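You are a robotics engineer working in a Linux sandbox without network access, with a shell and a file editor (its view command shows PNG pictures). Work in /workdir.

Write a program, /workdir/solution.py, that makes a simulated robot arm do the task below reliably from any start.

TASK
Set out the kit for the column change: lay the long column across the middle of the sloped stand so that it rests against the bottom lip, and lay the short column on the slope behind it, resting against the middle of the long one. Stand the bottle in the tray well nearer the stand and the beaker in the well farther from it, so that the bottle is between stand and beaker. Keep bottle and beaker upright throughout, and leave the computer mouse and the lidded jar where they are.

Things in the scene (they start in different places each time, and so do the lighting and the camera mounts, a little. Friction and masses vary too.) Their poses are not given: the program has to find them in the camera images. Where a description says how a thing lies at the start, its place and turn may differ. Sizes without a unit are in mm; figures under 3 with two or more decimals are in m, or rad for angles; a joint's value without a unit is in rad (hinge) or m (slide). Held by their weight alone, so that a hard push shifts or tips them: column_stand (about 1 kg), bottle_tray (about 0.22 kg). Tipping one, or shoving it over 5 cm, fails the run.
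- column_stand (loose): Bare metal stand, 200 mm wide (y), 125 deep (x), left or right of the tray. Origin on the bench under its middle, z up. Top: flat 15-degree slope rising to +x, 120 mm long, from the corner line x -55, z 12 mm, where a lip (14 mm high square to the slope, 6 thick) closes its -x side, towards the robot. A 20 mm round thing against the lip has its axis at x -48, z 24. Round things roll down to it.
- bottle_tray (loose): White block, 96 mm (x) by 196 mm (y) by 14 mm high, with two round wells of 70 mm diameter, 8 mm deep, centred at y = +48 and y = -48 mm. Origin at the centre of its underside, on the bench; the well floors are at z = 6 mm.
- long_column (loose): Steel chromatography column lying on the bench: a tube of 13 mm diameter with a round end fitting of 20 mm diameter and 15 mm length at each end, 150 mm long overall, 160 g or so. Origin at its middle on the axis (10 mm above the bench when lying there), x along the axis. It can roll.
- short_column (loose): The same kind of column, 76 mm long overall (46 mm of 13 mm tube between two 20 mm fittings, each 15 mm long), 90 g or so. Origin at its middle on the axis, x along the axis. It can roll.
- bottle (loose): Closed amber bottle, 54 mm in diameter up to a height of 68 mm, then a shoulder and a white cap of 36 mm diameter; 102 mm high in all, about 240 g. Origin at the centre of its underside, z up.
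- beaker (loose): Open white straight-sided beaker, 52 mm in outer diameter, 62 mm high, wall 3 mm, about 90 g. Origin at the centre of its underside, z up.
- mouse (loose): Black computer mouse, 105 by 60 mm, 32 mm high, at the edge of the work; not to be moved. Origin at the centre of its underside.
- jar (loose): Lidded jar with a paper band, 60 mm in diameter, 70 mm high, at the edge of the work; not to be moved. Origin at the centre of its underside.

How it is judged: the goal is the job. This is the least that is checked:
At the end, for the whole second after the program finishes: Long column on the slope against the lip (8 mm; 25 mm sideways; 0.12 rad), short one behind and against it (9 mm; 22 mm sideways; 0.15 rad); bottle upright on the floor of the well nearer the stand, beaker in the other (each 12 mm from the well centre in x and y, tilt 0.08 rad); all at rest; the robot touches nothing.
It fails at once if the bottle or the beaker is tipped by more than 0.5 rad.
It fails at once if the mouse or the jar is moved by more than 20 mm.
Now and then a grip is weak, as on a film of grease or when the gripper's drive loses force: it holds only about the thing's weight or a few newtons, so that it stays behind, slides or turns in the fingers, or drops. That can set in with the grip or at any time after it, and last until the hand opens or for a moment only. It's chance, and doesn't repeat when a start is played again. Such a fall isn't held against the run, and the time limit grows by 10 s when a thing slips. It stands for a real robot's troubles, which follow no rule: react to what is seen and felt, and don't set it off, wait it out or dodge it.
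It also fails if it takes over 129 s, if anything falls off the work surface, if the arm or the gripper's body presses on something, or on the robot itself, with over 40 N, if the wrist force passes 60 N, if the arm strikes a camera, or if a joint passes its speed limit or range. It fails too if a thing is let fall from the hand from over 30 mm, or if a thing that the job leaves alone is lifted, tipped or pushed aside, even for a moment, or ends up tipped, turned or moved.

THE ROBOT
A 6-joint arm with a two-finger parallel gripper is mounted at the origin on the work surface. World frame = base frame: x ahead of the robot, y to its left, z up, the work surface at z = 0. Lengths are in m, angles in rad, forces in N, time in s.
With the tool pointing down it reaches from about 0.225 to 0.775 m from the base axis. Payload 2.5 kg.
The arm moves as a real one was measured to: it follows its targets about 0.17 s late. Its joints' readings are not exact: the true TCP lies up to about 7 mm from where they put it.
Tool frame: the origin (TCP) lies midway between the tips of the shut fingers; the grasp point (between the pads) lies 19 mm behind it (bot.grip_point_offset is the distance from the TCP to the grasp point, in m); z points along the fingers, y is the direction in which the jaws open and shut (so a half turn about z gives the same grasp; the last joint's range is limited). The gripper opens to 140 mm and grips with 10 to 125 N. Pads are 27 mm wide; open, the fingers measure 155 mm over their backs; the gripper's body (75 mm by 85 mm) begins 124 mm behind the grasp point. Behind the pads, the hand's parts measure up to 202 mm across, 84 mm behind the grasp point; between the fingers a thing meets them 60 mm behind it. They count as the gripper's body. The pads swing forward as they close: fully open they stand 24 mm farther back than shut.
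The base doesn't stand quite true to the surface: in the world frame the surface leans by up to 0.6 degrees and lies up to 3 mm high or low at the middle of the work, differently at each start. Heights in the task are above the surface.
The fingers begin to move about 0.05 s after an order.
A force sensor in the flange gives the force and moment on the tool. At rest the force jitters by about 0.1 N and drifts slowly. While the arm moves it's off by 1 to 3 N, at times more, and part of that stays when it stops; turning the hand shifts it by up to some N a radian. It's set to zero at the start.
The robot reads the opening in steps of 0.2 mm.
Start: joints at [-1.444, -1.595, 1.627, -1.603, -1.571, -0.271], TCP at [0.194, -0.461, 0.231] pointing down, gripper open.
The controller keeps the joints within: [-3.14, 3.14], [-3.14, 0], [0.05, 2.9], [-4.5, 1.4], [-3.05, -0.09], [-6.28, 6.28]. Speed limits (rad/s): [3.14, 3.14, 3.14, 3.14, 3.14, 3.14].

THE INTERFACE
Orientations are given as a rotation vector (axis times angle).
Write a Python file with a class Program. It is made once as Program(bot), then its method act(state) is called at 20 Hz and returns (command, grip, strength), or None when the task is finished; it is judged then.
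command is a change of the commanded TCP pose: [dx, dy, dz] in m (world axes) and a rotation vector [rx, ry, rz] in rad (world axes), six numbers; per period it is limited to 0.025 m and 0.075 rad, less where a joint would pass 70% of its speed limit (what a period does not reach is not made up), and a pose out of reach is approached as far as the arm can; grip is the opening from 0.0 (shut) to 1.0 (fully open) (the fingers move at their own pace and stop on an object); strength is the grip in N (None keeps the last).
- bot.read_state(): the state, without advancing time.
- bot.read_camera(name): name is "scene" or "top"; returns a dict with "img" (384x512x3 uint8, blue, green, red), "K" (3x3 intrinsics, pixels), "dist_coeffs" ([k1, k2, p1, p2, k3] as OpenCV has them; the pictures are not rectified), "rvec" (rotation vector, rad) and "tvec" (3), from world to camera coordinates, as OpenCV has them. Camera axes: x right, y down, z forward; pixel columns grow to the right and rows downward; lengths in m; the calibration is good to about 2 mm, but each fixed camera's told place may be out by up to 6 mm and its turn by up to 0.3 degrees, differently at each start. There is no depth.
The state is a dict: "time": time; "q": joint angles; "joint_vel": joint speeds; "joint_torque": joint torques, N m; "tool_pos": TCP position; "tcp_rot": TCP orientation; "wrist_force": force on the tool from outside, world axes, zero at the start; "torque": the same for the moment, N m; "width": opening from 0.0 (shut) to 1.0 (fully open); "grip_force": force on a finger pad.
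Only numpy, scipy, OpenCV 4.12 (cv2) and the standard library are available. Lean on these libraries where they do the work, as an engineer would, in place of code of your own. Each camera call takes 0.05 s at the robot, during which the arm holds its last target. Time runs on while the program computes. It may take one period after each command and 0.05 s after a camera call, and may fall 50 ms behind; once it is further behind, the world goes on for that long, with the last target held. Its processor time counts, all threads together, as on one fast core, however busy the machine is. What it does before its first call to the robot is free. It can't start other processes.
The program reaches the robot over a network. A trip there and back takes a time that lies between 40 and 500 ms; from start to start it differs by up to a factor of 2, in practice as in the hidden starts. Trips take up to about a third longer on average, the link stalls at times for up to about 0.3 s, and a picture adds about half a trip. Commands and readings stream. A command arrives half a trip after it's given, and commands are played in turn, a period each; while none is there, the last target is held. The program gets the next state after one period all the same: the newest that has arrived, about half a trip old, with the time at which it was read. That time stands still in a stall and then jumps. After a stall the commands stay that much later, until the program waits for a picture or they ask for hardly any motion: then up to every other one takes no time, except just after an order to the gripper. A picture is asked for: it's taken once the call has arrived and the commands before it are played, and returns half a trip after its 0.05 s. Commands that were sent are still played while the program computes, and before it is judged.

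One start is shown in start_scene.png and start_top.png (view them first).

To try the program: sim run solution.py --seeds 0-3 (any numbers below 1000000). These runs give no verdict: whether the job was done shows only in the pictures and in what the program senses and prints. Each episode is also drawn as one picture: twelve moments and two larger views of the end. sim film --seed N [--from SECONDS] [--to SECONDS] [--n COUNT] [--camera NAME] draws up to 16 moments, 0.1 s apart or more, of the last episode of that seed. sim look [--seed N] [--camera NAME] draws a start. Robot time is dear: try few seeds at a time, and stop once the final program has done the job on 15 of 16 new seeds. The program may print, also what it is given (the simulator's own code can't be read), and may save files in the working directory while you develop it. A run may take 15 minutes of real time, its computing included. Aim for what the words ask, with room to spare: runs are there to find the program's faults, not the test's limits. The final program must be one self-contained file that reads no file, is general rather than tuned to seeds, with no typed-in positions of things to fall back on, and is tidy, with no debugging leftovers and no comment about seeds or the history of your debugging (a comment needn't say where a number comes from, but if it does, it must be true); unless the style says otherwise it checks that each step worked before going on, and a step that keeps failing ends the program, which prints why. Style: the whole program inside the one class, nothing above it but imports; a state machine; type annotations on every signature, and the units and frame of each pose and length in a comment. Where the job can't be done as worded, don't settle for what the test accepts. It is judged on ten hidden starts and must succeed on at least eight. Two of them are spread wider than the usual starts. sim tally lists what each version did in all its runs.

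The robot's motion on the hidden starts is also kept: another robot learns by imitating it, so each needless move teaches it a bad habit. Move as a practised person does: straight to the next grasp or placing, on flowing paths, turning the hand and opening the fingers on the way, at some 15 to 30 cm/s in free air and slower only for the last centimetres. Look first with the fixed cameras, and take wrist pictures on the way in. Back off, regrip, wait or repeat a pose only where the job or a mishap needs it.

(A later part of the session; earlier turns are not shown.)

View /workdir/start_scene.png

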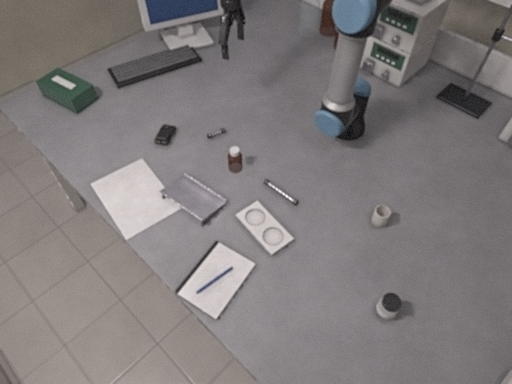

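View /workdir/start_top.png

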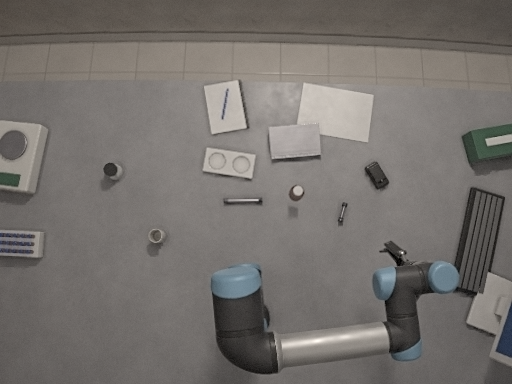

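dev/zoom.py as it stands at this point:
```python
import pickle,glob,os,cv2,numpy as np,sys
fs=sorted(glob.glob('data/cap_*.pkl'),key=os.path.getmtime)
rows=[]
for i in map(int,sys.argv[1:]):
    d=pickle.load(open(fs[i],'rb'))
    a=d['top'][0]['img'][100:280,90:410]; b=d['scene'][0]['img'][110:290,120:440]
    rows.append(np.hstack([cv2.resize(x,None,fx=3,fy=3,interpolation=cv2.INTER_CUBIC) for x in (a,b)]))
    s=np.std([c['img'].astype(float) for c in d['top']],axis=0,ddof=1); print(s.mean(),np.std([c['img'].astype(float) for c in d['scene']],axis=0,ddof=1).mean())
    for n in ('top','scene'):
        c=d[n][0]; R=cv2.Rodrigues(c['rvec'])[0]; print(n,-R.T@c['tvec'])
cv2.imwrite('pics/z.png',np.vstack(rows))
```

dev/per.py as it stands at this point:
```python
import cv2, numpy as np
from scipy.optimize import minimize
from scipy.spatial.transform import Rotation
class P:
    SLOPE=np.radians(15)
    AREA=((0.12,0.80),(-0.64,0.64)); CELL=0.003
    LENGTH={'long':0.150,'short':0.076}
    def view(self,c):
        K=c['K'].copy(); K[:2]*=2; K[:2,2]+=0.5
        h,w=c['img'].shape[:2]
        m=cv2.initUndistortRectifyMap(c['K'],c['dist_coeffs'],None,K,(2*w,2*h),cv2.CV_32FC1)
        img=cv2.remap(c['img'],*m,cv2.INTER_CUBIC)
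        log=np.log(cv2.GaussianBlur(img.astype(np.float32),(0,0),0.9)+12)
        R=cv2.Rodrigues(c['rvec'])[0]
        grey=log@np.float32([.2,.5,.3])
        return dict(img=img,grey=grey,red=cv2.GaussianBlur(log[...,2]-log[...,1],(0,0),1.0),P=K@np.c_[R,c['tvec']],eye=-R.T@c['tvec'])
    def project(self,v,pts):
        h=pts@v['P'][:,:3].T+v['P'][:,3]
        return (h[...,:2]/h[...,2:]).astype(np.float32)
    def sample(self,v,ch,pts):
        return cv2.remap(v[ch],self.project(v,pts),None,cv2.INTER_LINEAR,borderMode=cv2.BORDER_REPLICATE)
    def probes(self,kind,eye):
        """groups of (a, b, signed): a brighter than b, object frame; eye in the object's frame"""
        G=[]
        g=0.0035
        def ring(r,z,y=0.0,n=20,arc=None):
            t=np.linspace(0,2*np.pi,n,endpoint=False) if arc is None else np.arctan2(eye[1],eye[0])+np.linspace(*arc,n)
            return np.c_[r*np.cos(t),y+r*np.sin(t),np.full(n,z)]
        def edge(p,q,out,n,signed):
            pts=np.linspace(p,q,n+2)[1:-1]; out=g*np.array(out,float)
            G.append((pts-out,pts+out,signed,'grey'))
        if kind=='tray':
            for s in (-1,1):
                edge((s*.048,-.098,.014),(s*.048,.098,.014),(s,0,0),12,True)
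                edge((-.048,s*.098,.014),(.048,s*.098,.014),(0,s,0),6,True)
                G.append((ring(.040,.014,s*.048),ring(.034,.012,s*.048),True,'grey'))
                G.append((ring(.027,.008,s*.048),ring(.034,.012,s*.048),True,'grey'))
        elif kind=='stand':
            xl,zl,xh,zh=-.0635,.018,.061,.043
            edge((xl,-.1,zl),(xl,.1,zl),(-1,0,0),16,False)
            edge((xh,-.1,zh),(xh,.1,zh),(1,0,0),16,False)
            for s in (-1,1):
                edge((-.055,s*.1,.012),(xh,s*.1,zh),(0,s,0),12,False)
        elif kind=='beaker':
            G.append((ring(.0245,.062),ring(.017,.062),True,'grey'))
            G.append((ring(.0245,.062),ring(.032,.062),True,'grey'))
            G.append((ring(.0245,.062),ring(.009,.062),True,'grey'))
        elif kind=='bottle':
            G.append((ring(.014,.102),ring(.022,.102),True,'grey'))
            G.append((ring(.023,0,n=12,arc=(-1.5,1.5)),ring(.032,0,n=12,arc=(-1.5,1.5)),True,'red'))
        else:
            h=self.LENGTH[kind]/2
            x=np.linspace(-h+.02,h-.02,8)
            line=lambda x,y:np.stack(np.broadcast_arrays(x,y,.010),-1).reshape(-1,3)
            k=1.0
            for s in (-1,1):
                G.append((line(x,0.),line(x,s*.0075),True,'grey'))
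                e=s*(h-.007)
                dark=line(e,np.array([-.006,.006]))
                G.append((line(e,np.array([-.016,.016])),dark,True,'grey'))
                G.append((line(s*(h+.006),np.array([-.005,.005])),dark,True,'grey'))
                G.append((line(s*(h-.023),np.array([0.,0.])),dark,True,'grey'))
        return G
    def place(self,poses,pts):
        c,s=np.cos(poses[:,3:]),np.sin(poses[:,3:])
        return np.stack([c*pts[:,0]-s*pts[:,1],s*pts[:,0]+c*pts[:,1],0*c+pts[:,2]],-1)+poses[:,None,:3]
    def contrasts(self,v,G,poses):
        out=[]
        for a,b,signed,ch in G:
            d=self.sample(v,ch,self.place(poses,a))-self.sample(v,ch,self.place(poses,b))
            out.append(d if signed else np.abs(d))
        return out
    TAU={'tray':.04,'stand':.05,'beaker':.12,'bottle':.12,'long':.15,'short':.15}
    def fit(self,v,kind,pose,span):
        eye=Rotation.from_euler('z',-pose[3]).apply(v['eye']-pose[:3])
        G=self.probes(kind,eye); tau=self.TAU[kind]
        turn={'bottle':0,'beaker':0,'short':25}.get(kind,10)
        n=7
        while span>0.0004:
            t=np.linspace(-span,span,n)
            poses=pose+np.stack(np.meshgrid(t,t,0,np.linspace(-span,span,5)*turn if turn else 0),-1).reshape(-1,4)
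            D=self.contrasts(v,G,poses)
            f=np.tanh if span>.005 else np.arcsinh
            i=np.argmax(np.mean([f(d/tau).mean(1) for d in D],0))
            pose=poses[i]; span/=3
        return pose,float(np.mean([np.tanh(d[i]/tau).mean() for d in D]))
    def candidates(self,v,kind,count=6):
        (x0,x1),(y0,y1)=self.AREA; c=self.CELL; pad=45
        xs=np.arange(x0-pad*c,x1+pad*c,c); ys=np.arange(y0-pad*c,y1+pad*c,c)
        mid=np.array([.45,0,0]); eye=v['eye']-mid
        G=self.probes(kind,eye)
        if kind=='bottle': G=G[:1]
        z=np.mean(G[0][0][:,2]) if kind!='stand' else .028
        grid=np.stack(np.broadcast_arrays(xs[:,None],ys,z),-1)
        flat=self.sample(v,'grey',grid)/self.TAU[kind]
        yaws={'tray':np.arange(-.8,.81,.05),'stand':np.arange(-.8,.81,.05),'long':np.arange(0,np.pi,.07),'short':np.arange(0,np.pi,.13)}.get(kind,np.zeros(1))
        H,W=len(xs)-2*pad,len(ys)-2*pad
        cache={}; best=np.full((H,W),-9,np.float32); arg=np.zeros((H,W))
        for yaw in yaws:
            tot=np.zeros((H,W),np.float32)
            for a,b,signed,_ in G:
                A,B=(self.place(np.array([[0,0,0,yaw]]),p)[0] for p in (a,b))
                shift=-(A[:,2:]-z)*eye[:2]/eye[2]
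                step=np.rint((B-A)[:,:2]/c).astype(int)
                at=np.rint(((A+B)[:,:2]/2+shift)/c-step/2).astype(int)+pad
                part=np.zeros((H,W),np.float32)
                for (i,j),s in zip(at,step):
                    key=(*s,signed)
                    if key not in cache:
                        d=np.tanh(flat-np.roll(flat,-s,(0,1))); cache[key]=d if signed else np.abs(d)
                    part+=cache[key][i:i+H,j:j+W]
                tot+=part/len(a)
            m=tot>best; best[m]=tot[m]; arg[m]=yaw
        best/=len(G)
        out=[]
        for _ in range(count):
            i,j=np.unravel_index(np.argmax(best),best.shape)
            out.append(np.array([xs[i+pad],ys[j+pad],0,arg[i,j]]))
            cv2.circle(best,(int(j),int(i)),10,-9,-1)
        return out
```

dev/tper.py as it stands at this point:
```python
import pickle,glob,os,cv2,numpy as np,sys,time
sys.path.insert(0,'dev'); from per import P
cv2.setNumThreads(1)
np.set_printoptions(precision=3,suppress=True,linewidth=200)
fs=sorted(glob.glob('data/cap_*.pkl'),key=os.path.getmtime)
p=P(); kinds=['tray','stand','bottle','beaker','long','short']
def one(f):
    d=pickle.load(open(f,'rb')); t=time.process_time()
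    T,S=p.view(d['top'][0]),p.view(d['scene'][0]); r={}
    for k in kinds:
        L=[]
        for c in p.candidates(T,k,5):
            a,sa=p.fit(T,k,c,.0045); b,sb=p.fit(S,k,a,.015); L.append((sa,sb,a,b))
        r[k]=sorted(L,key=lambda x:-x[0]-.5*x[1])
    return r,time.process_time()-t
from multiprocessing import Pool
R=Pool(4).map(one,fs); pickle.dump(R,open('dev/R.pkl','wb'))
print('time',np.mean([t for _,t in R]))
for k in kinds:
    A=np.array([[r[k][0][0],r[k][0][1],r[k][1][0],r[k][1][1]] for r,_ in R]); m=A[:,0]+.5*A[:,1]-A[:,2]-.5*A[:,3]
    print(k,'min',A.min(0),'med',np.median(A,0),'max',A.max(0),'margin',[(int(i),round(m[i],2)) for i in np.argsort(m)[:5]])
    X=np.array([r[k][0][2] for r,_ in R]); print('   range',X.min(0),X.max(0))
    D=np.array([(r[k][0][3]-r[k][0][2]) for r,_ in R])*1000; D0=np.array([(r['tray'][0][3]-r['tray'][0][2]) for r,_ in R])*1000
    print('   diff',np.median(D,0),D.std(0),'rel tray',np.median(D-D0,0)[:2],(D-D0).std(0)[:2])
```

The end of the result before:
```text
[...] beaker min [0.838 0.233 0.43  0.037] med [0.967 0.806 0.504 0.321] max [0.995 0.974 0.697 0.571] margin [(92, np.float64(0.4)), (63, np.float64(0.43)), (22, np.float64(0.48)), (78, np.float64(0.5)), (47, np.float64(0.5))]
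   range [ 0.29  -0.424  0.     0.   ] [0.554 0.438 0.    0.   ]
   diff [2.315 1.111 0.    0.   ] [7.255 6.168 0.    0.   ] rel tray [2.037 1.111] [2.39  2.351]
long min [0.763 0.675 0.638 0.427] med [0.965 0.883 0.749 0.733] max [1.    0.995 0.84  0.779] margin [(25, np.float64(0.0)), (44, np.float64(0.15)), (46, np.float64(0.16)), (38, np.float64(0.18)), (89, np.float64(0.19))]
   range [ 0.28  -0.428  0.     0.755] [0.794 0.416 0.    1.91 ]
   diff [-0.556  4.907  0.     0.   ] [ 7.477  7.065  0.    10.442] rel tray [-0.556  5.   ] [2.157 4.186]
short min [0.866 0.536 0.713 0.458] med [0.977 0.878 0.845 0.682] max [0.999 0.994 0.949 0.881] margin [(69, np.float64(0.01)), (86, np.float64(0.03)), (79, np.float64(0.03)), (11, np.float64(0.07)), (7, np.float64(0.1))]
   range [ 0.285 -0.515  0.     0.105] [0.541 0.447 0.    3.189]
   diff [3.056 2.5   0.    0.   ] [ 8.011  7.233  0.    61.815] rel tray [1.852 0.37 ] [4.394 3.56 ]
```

```bash
cd /workdir; cat > dev/show.py <<'E'
import pickle,glob,os,cv2,numpy as np,sys
sys.path.insert(0,'dev'); from per import P
fs=sorted(glob.glob('data/cap_*.pkl'),key=os.path.getmtime); p=P(); R=pickle.load(open('dev/R.pkl','rb'))
ims=[]
for i in map(int,sys.argv[1:]):
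    d=pickle.load(open(fs[i],'rb')); v=p.view(d['top'][0]); im=v['img'].copy()
    for k,L in R[i][0].items():
        for n,(sa,sb,a,b) in enumerate(L[:3]):
            if n and k not in('stand','long','short'): continue
            col=(0,255,0) if n==0 else {'stand':(255,0,0),'long':(0,0,255),'short':(255,0,255)}[k]
            for A,B,_,_ in p.probes(k,v['eye']-a[:3]):
                for u in p.project(v,p.place(a[None],(A+B)/2))[0]: cv2.circle(im,tuple(np.rint(u).astype(int).tolist()),0,col,-1)
            u=p.project(v,a[:3]); cv2.putText(im,'%s %.2f %.2f'%(k[:2],sa,sb),(int(u[0])-30,int(u[1])-14-10*n),0,.35,col,1)
    im=im[150:600,150:870].copy(); cv2.putText(im,str(i),(5,20),0,.7,(0,0,255),2); ims.append(im)
cv2.imwrite('pics/z.png',cv2.resize(np.vstack([np.hstack(ims[k:k+2]) for k in range(0,len(ims),2)]),None,fx=1.3,fy=1.3))
E
python3 dev/show.py 25 67 69 86 79 44
```

View /workdir/pics/z.png

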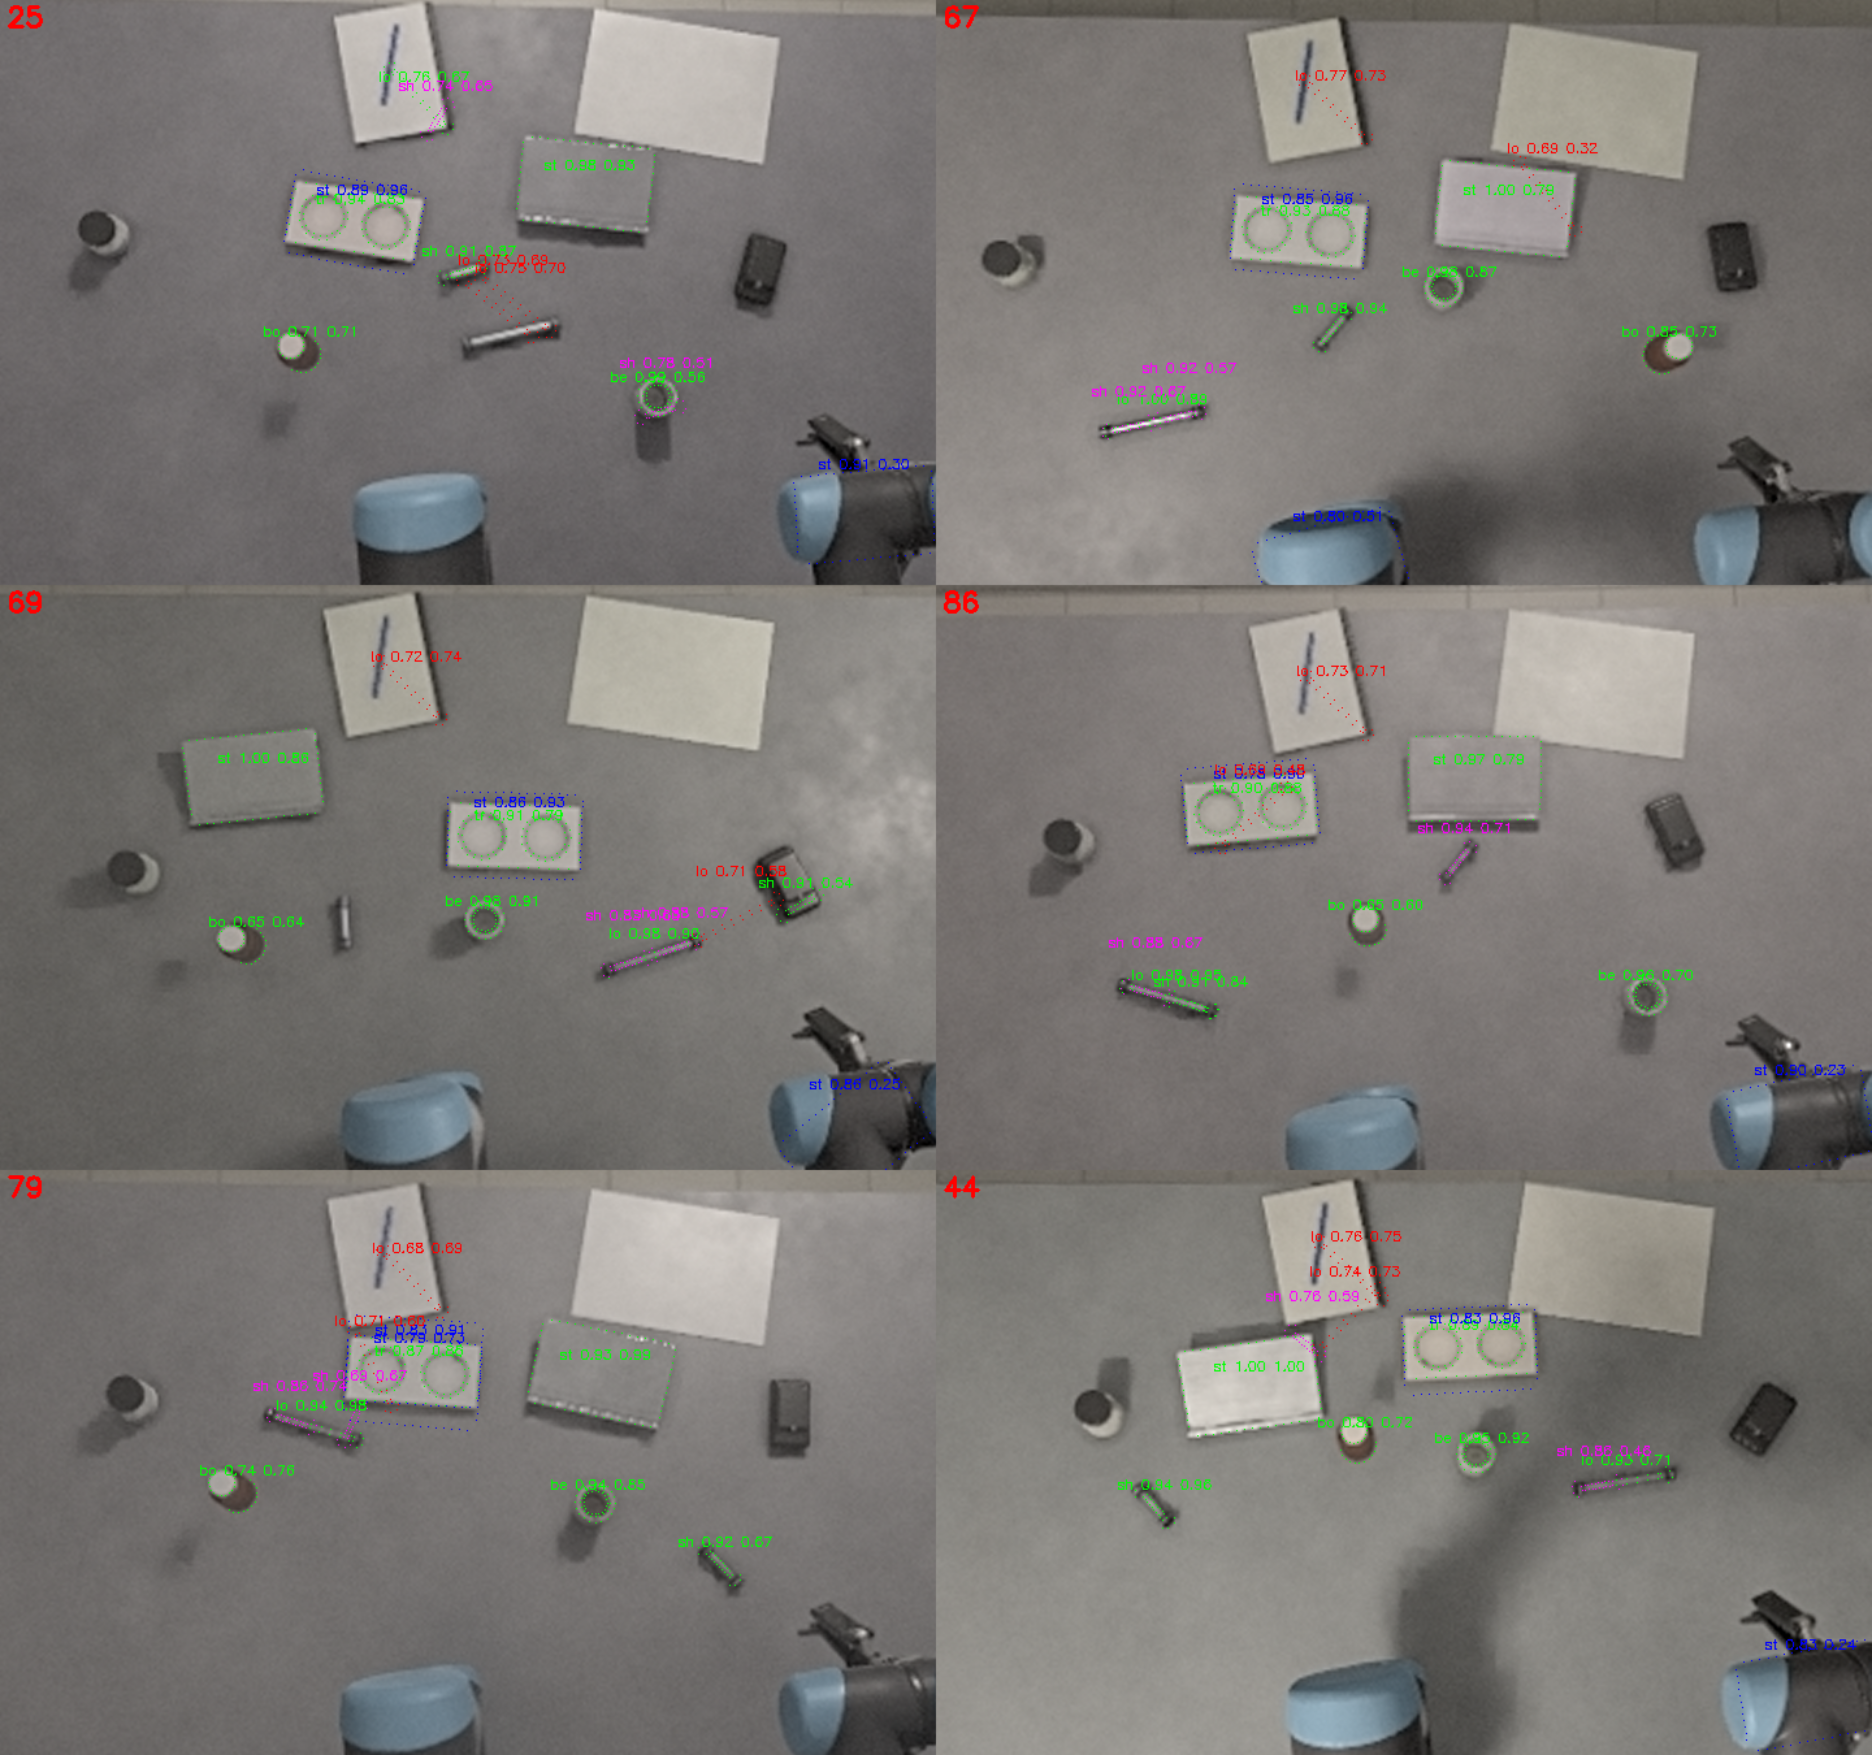

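```bash
cd /workdir; cat > dev/meanp.py <<'E'
import pickle,glob,os,cv2,numpy as np,sys
sys.path.insert(0,'dev'); from per import P
fs=sorted(glob.glob('data/cap_*.pkl'),key=os.path.getmtime); p=P(); R=pickle.load(open('dev/R.pkl','rb'))
xs=np.arange(-.1,.1001,.001); ys=np.arange(-.025,.0251,.001)
g=np.stack(np.broadcast_arrays(xs[None],ys[:,None],.01),-1).reshape(-1,3)
out={}
for i,f in enumerate(fs):
    d=pickle.load(open(f,'rb'))
    for n,j in(('top',2),('scene',3)):
        v=p.view(d[n][0])
        for k in('long','short'):
            pose=R[i][0][k][0][j]
            a=p.sample(v,'grey',p.place(pose[None],g).reshape(len(ys),len(xs),3)); out.setdefault((n,k),[]).append(a-np.median(a))
cols=[]
for key,L in out.items():
    m=np.median(L,0); cols.append(np.vstack([m]+L[:17]))
    print(key,'across tube',np.round(m[::2,100],2)); h=67 if key[1]=='long' else 31
    print('   across fit',np.round(m[::2,100+h],2)); print('   along',np.round(m[25,100+h-20:100+h+20:2],2))
cv2.imwrite('pics/z.png',cv2.resize(np.clip(np.hstack(cols)*130+128,0,255).astype(np.uint8),None,fx=1.8,fy=1.8))
E
python3 dev/meanp.py
```

View /workdir/pics/z.png

```text
('top', 'long') across tube [ 0.05  0.04  0.03  0.02  0.01 -0.   -0.03 -0.06 -0.11 -0.1  -0.03  0.09
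  0.18  0.15  0.05 -0.1  -0.19 -0.19 -0.13 -0.08 -0.04 -0.03 -0.01  0.01
  0.03  0.04]
   across fit [ 0.04  0.04  0.04  0.03  0.02 -0.   -0.06 -0.16 -0.31 -0.42 -0.43 -0.35
 -0.27 -0.29 -0.38 -0.51 -0.54 -0.42 -0.25 -0.12 -0.05 -0.01  0.    0.01
  0.02  0.03]
   along [ 0.18  0.18  0.18  0.16  0.14  0.11  0.1   0.05 -0.03 -0.16 -0.27 -0.29
 -0.23 -0.2  -0.16 -0.18 -0.16 -0.08 -0.02  0.01]
('top', 'short') across tube [ 0.01 -0.   -0.01 -0.02 -0.04 -0.05 -0.08 -0.13 -0.18 -0.19 -0.1   0.07
  0.16  0.15  0.02 -0.13 -0.22 -0.21 -0.16 -0.11 -0.07 -0.06 -0.05 -0.03
 -0.01  0.  ]
   across fit [ 0.01  0.   -0.   -0.01 -0.02 -0.05 -0.11 -0.23 -0.39 -0.49 -0.51 -0.41
 -0.35 -0.35 -0.45 -0.54 -0.53 -0.42 -0.26 -0.15 -0.08 -0.04 -0.02 -0.01
 -0.01 -0.  ]
   along [ 0.16  0.15  0.13  0.11  0.02 -0.01 -0.05 -0.06 -0.13 -0.25 -0.33 -0.33
 -0.29 -0.23 -0.2  -0.2  -0.14 -0.08 -0.03 -0.01]
('scene', 'long') across tube [ 0.01 -0.01 -0.03 -0.05 -0.09 -0.14 -0.2  -0.25 -0.25 -0.21 -0.11  0.02
  0.11  0.18  0.19  0.1   0.04  0.   -0.01 -0.    0.01  0.03  0.04  0.05
  0.05  0.06]
   across fit [ 0.   -0.02 -0.04 -0.07 -0.13 -0.21 -0.3  -0.42 -0.51 -0.54 -0.51 -0.47
 -0.44 -0.4  -0.39 -0.41 -0.38 -0.29 -0.17 -0.07 -0.01  0.03  0.05  0.06
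  0.06  0.06]
   along [ 0.18  0.16  0.1   0.03 -0.03 -0.11 -0.15 -0.14 -0.16 -0.28 -0.43 -0.52
 -0.54 -0.47 -0.33 -0.19 -0.07 -0.01  0.01  0.02]
('scene', 'short') across tube [-0.03 -0.05 -0.07 -0.1  -0.13 -0.18 -0.22 -0.28 -0.28 -0.21 -0.13 -0.01
  0.09  0.12  0.11  0.05 -0.04 -0.06 -0.06 -0.06 -0.04 -0.03 -0.02 -0.01
 -0.    0.  ]
   across fit [-0.03 -0.05 -0.07 -0.1  -0.15 -0.23 -0.32 -0.43 -0.54 -0.59 -0.59 -0.56
 -0.54 -0.5  -0.48 -0.48 -0.43 -0.32 -0.22 -0.13 -0.07 -0.03 -0.01 -0.
  0.    0.01]
   along [ 0.08  0.04  0.03 -0.01 -0.03 -0.07 -0.11 -0.18 -0.26 -0.4  -0.52 -0.6
 -0.59 -0.48 -0.39 -0.27 -0.17 -0.08 -0.04 -0.02]
```

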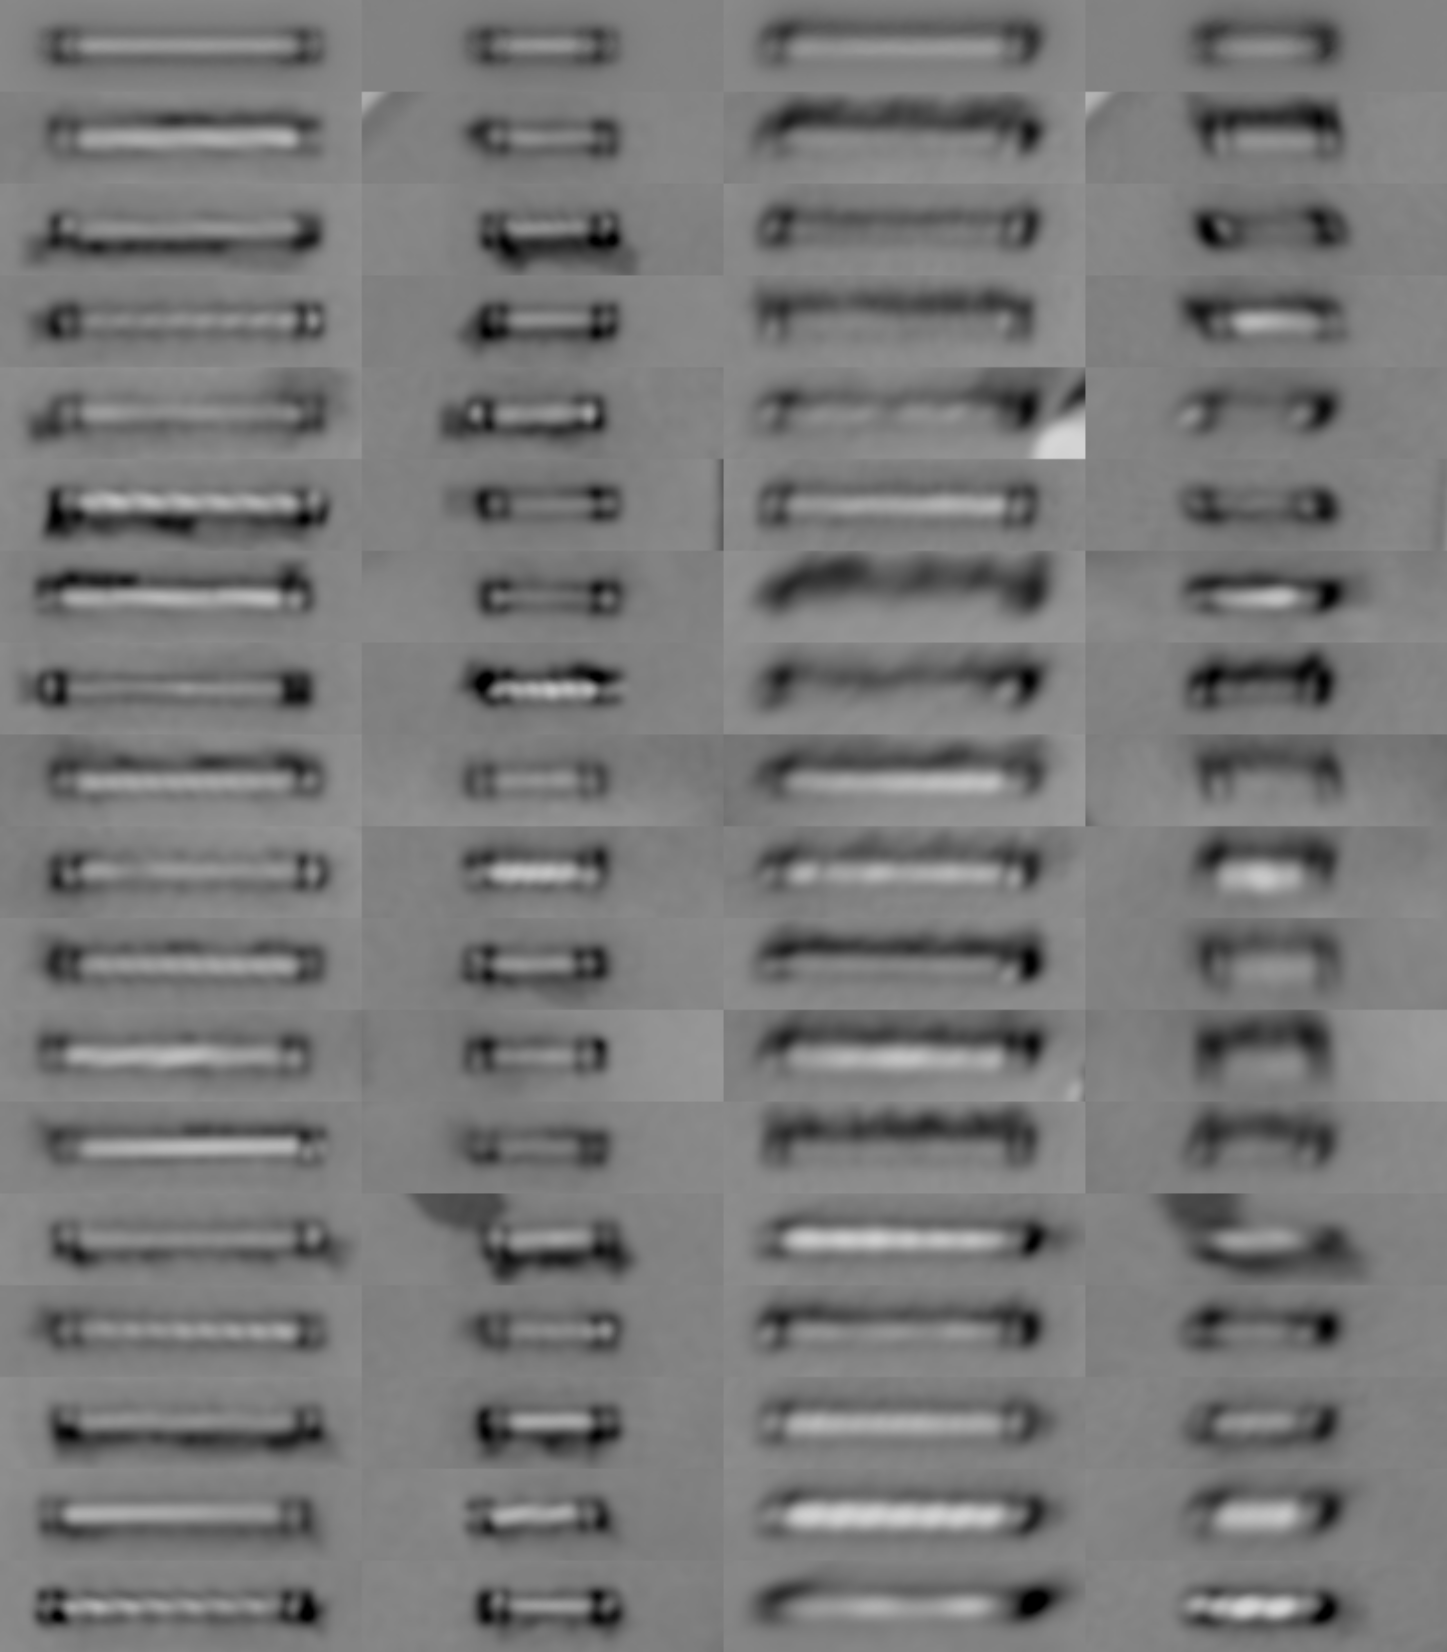

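```bash
cd /workdir; python3 - <<'E'
s=open('dev/per.py').read()
a=s.index("            k=1.0\n"); b=s.index("        return G\n")
s=s[:a]+'''            for s in (-1,1):
                G.append((line(x,0.),line(x,s*.0075),True,'grey'))
                G.append((line(x,0.),line(x,s*.0075),True,'grey'))
                G.append((line(x,s*.018),line(x,s*.0075),True,'grey'))
                e=s*(h-np.array([.004,.011,.004,.011])); y=np.array([-1,-1,1,1])
                G.append((line(e,y*.017),line(e,y*.007),True,'grey'))
                G.append((line(s*(h+.007),y[1:3]*.006),line(s*(h-.004),y[1:3]*.006),True,'grey'))
                G.append((line(s*(h-.020),y[1:3]*.002),line(s*(h-.012),y[1:3]*.003),True,'grey'))
'''+s[b:]
s=s.replace("for k in","for k in").replace("x=np.linspace(-h+.02,h-.02,8)","x=np.linspace(-h+.02,h-.02,int(h/.009))")
open('dev/per.py','w').write(s)
s=open('dev/tper.py').read()
s=s.replace("p.candidates(T,k,5)","p.candidates(T,k,8)").replace("        r[k]=sorted","""        def inside(a):
            for kk,(hx,hy) in dict(tray=(.06,.11),stand=(.07,.11),bottle=(.04,.04),beaker=(.04,.04),long=(.085,.02)).items():
                if kk in r:
                    o=r[kk][0][2]; q=a[:2]-o[:2]; c_,s_=np.cos(o[3]),np.sin(o[3])
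                    if abs(c_*q[0]+s_*q[1])<hx and abs(-s_*q[0]+c_*q[1])<hy: return True
        L=[l for l in L if not inside(l[2])]+[(0,0,a,b)]*2
        r[k]=sorted""")
open('dev/tper.py','w').write(s)
E
OMP_NUM_THREADS=1 OPENBLAS_NUM_THREADS=1 python3 dev/tper.py
```

```text
time 0.9069901011354166
tray min [0.85  0.748 0.295 0.289] med [0.925 0.854 0.395 0.419] max [0.967 0.948 0.515 0.92 ] margin [(56, np.float64(0.48)), (24, np.float64(0.54)), (51, np.float64(0.54)), (95, np.float64(0.55)), (57, np.float64(0.55))]
   range [ 0.521 -0.325  0.    -0.225] [0.695 0.34  0.    0.223]
   diff [0.185 0.741 0.    0.   ] [7.086 6.196 0.    5.669] rel tray [0. 0.] [0. 0.]
stand min [0.874 0.791 0.631 0.165] med [1.    0.93  0.814 0.439] max [1.    1.    0.911 0.999] margin [(35, np.float64(0.13)), (55, np.float64(0.15)), (24, np.float64(0.16)), (5, np.float64(0.16)), (25, np.float64(0.18))]
   range [ 0.521 -0.324  0.    -0.217] [0.688 0.31  0.    0.215]
   diff [4.815 1.111 0.    0.   ] [ 7.506  6.113  0.    13.538] rel tray [5.37  1.111] [4.361 2.919]
bottle min [0.613 0.385 0.    0.   ] med [0.725 0.65  0.406 0.053] max [0.868 0.782 0.524 0.361] margin [(84, np.float64(0.45)), (58, np.float64(0.45)), (17, np.float64(0.47)), (39, np.float64(0.47)), (92, np.float64(0.48))]
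   range [ 0.274 -0.415  0.     0.   ] [0.535 0.424 0.    0.   ]
   diff [0.556 0.833 0.    0.   ] [7.181 6.497 0.    0.   ] rel tray [ 0.556 -0.37 ] [2.291 2.279]
beaker min [0.838 0.233 0.372 0.037] med [0.967 0.806 0.495 0.323] max [0.995 0.974 0.697 0.53 ] margin [(50, np.float64(0.39)), (92, np.float64(0.4)), (1, np.float64(0.51)), (93, np.float64(0.51)), (63, np.float64(0.52))]
   range [ 0.29  -0.424  0.     0.   ] [0.554 0.438 0.    0.   ]
   diff [2.315 1.111 0.    0.   ] [7.255 6.168 0.    0.   ] rel tray [2.037 1.111] [2.39  2.351]
long min [0.667 0.475 0.452 0.04 ] med [0.922 0.75  0.508 0.434] max [0.986 0.924 0.71  0.806] margin [(25, np.float64(0.2)), (18, np.float64(0.27)), (74, np.float64(0.27)), (38, np.float64(0.33)), (35, np.float64(0.36))]
   range [ 0.281 -0.433  0.     1.223] [0.551 0.421 0.    1.907]
   diff [-0.741  0.463  0.     2.778] [ 6.892  6.666  0.    10.614] rel tray [-0.741 -0.556] [2.686 2.82 ]
short min [0.767 0.456 0.436 0.049] med [0.933 0.755 0.63  0.498] max [0.977 0.938 0.769 0.662] margin [(69, np.float64(0.18)), (25, np.float64(0.22)), (82, np.float64(0.22)), (1, np.float64(0.23)), (33, np.float64(0.24))]
   range [ 0.289 -0.417  0.     0.037] [0.541 0.452 0.    3.189]
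   diff [1.019 1.296 0.    0.   ] [ 7.657  6.802  0.    23.227] rel tray [ 0.093 -0.278] [3.195 2.954]
```

```bash
cd /workdir; python3 dev/show.py 25 69 35 55 82 18
```

View /workdir/pics/z.png

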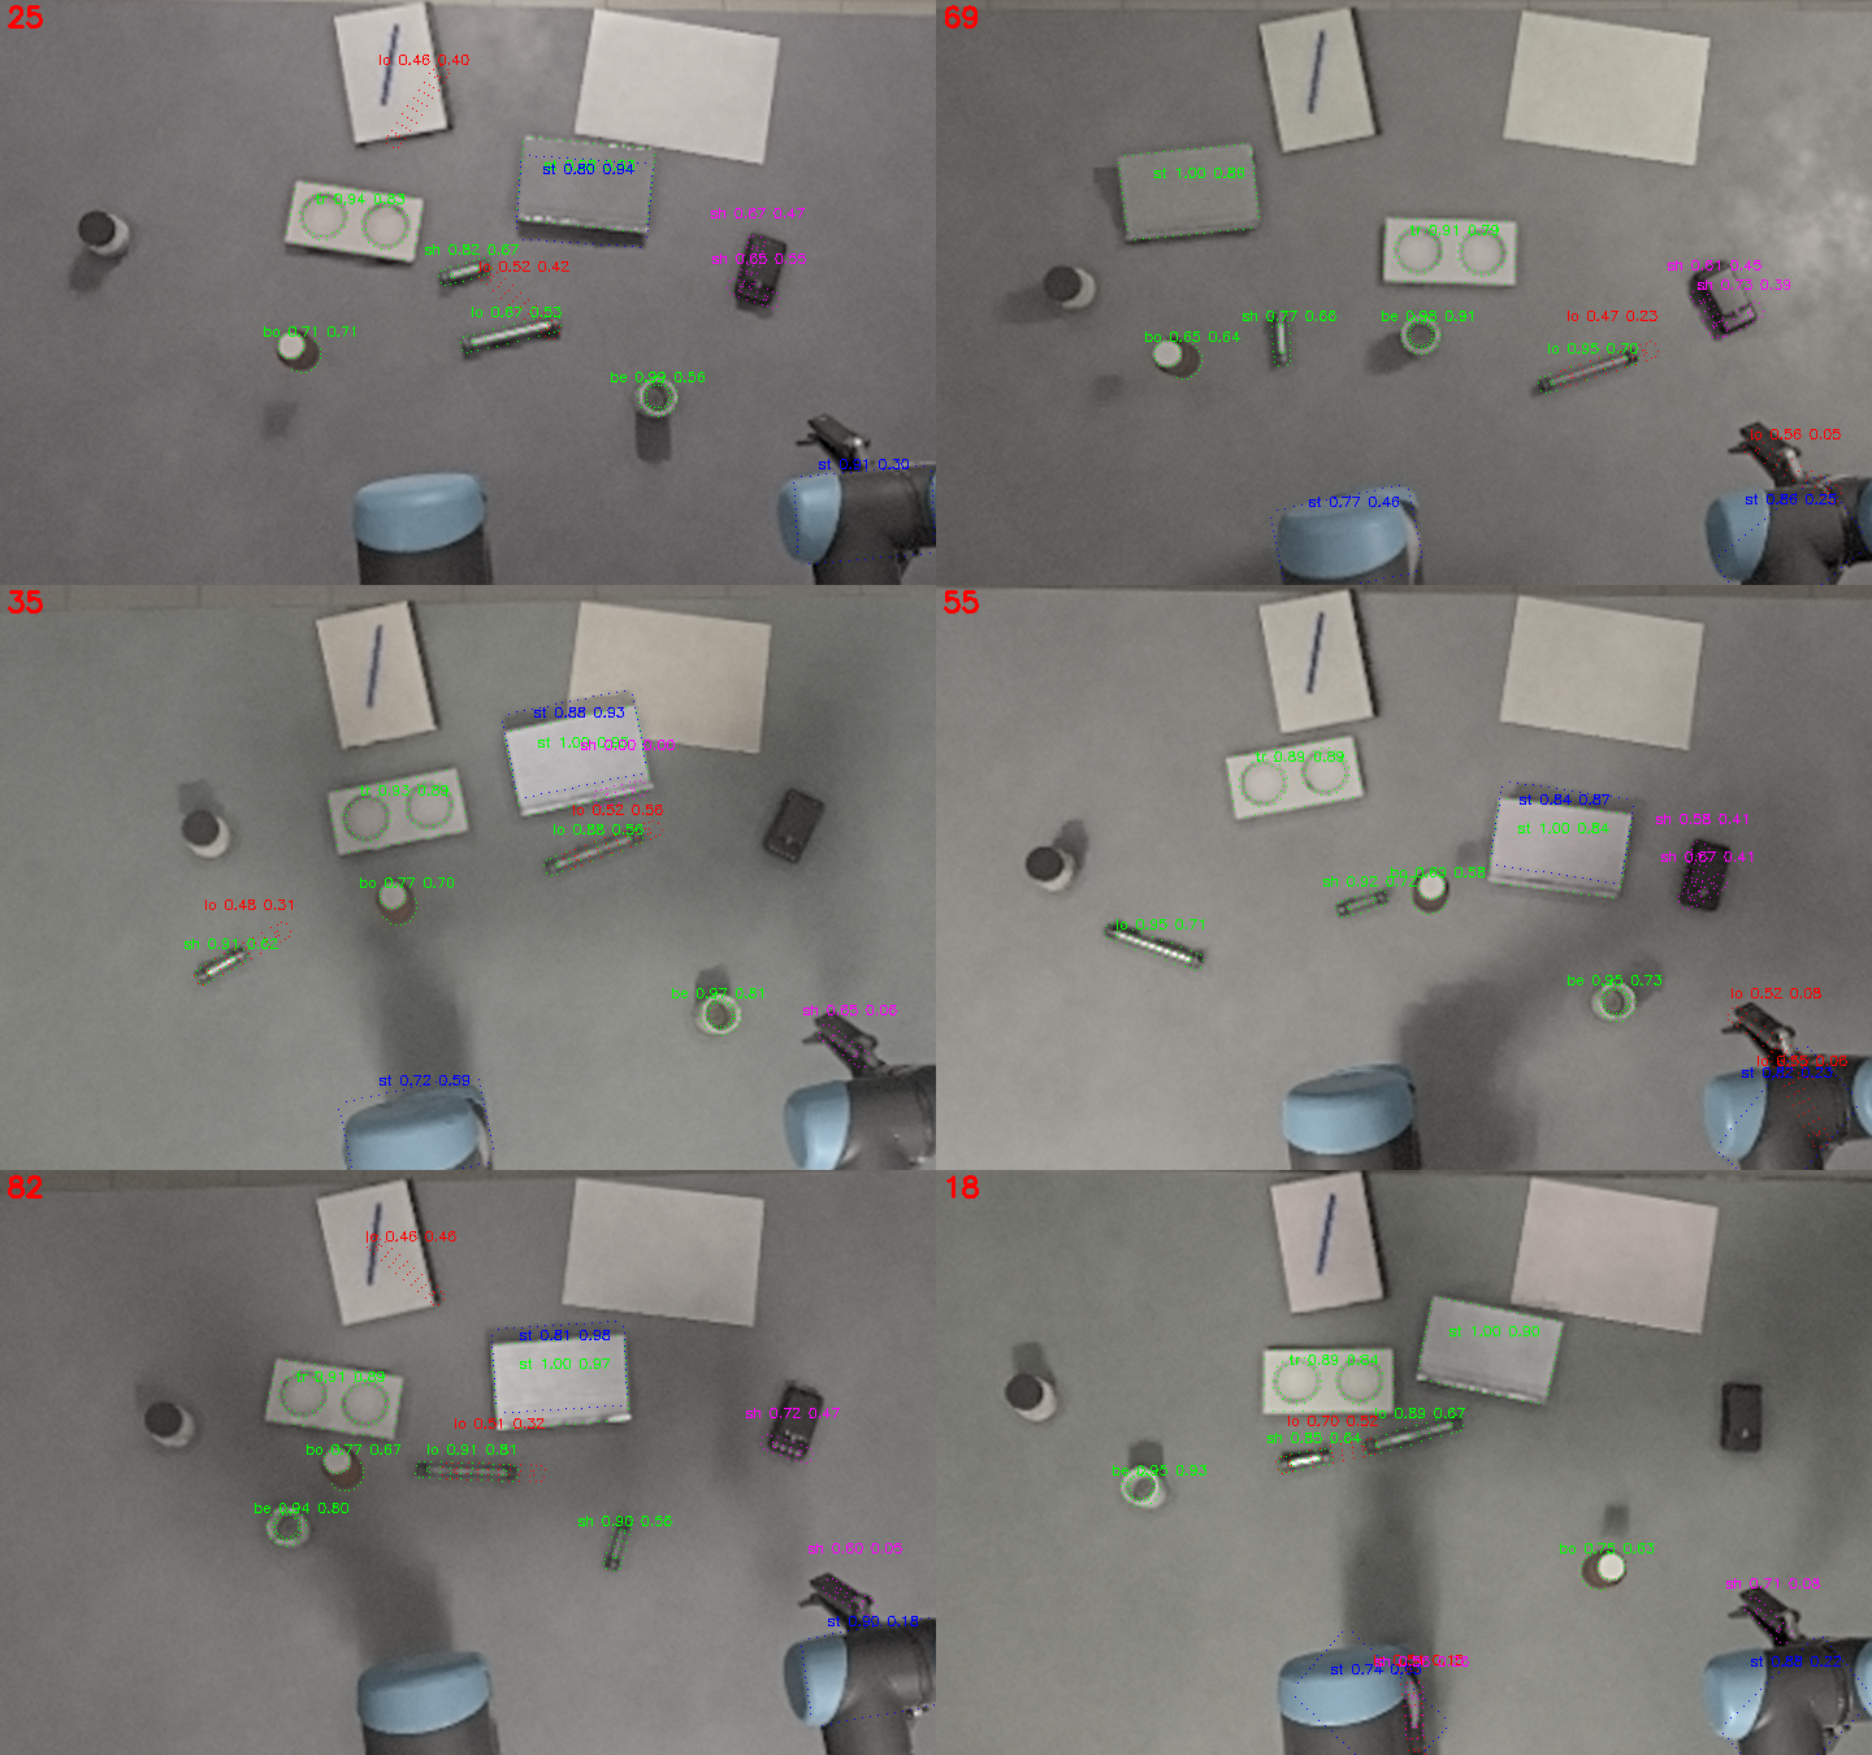

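```bash
cd /workdir; cat > dev/exp1.py <<'E'
import numpy as np, pickle
from scipy.spatial.transform import Rotation as Rot
class Program:
    def __init__(self, bot):
        self.bot=bot; s=bot.read_state(); self.p=s['tool_pos'].copy(); self.g=1.0; self.log=[]; self.gen=self.run(); self.pics=[]
    def go(self,q,T):
        p0=self.p.copy(); n=int(T*20)
        for i in range(1,n+1):
            u=i/n; yield p0+(np.array(q)-p0)*(10*u**3-15*u**4+6*u**5)
    def wait(self,n):
        for i in range(n): yield self.p
    def run(self):
        self.g=45/140
        yield from self.go([.31,-.15,.03],2.2)
        yield from self.wait(12)
        f0=self.s['wrist_force'][2]
        while self.s['wrist_force'][2]-f0<12 and self.p[2]>-.02: yield self.p-[0,0,.0004 if self.p[2]<.012 else .002]
        yield from self.wait(10)
        self.pics.append((self.s,self.bot.read_camera('scene'),self.bot.read_camera('top')))
        yield from self.go(self.p+[0,0,.01],1)
        self.g=0
        yield from self.wait(20)
        f0=self.s['wrist_force'][2]
        while self.s['wrist_force'][2]-f0<4 and self.p[2]>-.02: yield self.p-[0,0,.0004]
        yield from self.go(self.p+[0,0,.03],.6)
        self.g=1
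        yield from self.wait(25)
        pickle.dump((self.log,self.pics),open('/workdir/dev/exp1.pkl','wb'))
    def act(self, s):
        self.s=s
        q=next(self.gen,None)
        if q is None: return None
        d=q-self.p; self.p=q.copy(); self.log.append((s,q.copy(),self.g))
        return np.r_[d,0,0,0],self.g,30
E
sim run dev/exp1.py --seeds 0; python3 - <<'E'
import pickle,numpy as np
np.set_printoptions(precision=2,suppress=True,linewidth=200)
L,_=pickle.load(open('/workdir/dev/exp1.pkl','rb'))
for i,(s,q,g) in enumerate(L):
    if i<50 and i%3: continue
    print(i,'%.3f'%s['time'],q*1000,(s['tool_pos']-q)*1000,s['wrist_force'],'%.2f %.1f %.1f'%(g,s['width']*140,s['grip_force']))
E
```

```text
seed 0: stopped at 4.65 s: the force at the wrist passed 60 N (4.65 s)
  peaks (forces smoothed over 0.04 s; joint_speed as a share of its limit): {'wrist_N': 60.8, 'joint_speed': 0.21}
seed 0 drawn, picture: /workdir/pics/film_97_0.png
1 run
Traceback (most recent call last):
  File "<stdin>", line 3, in <module>
FileNotFoundError: [Errno 2] No such file or directory: '/workdir/dev/exp1.pkl'
```

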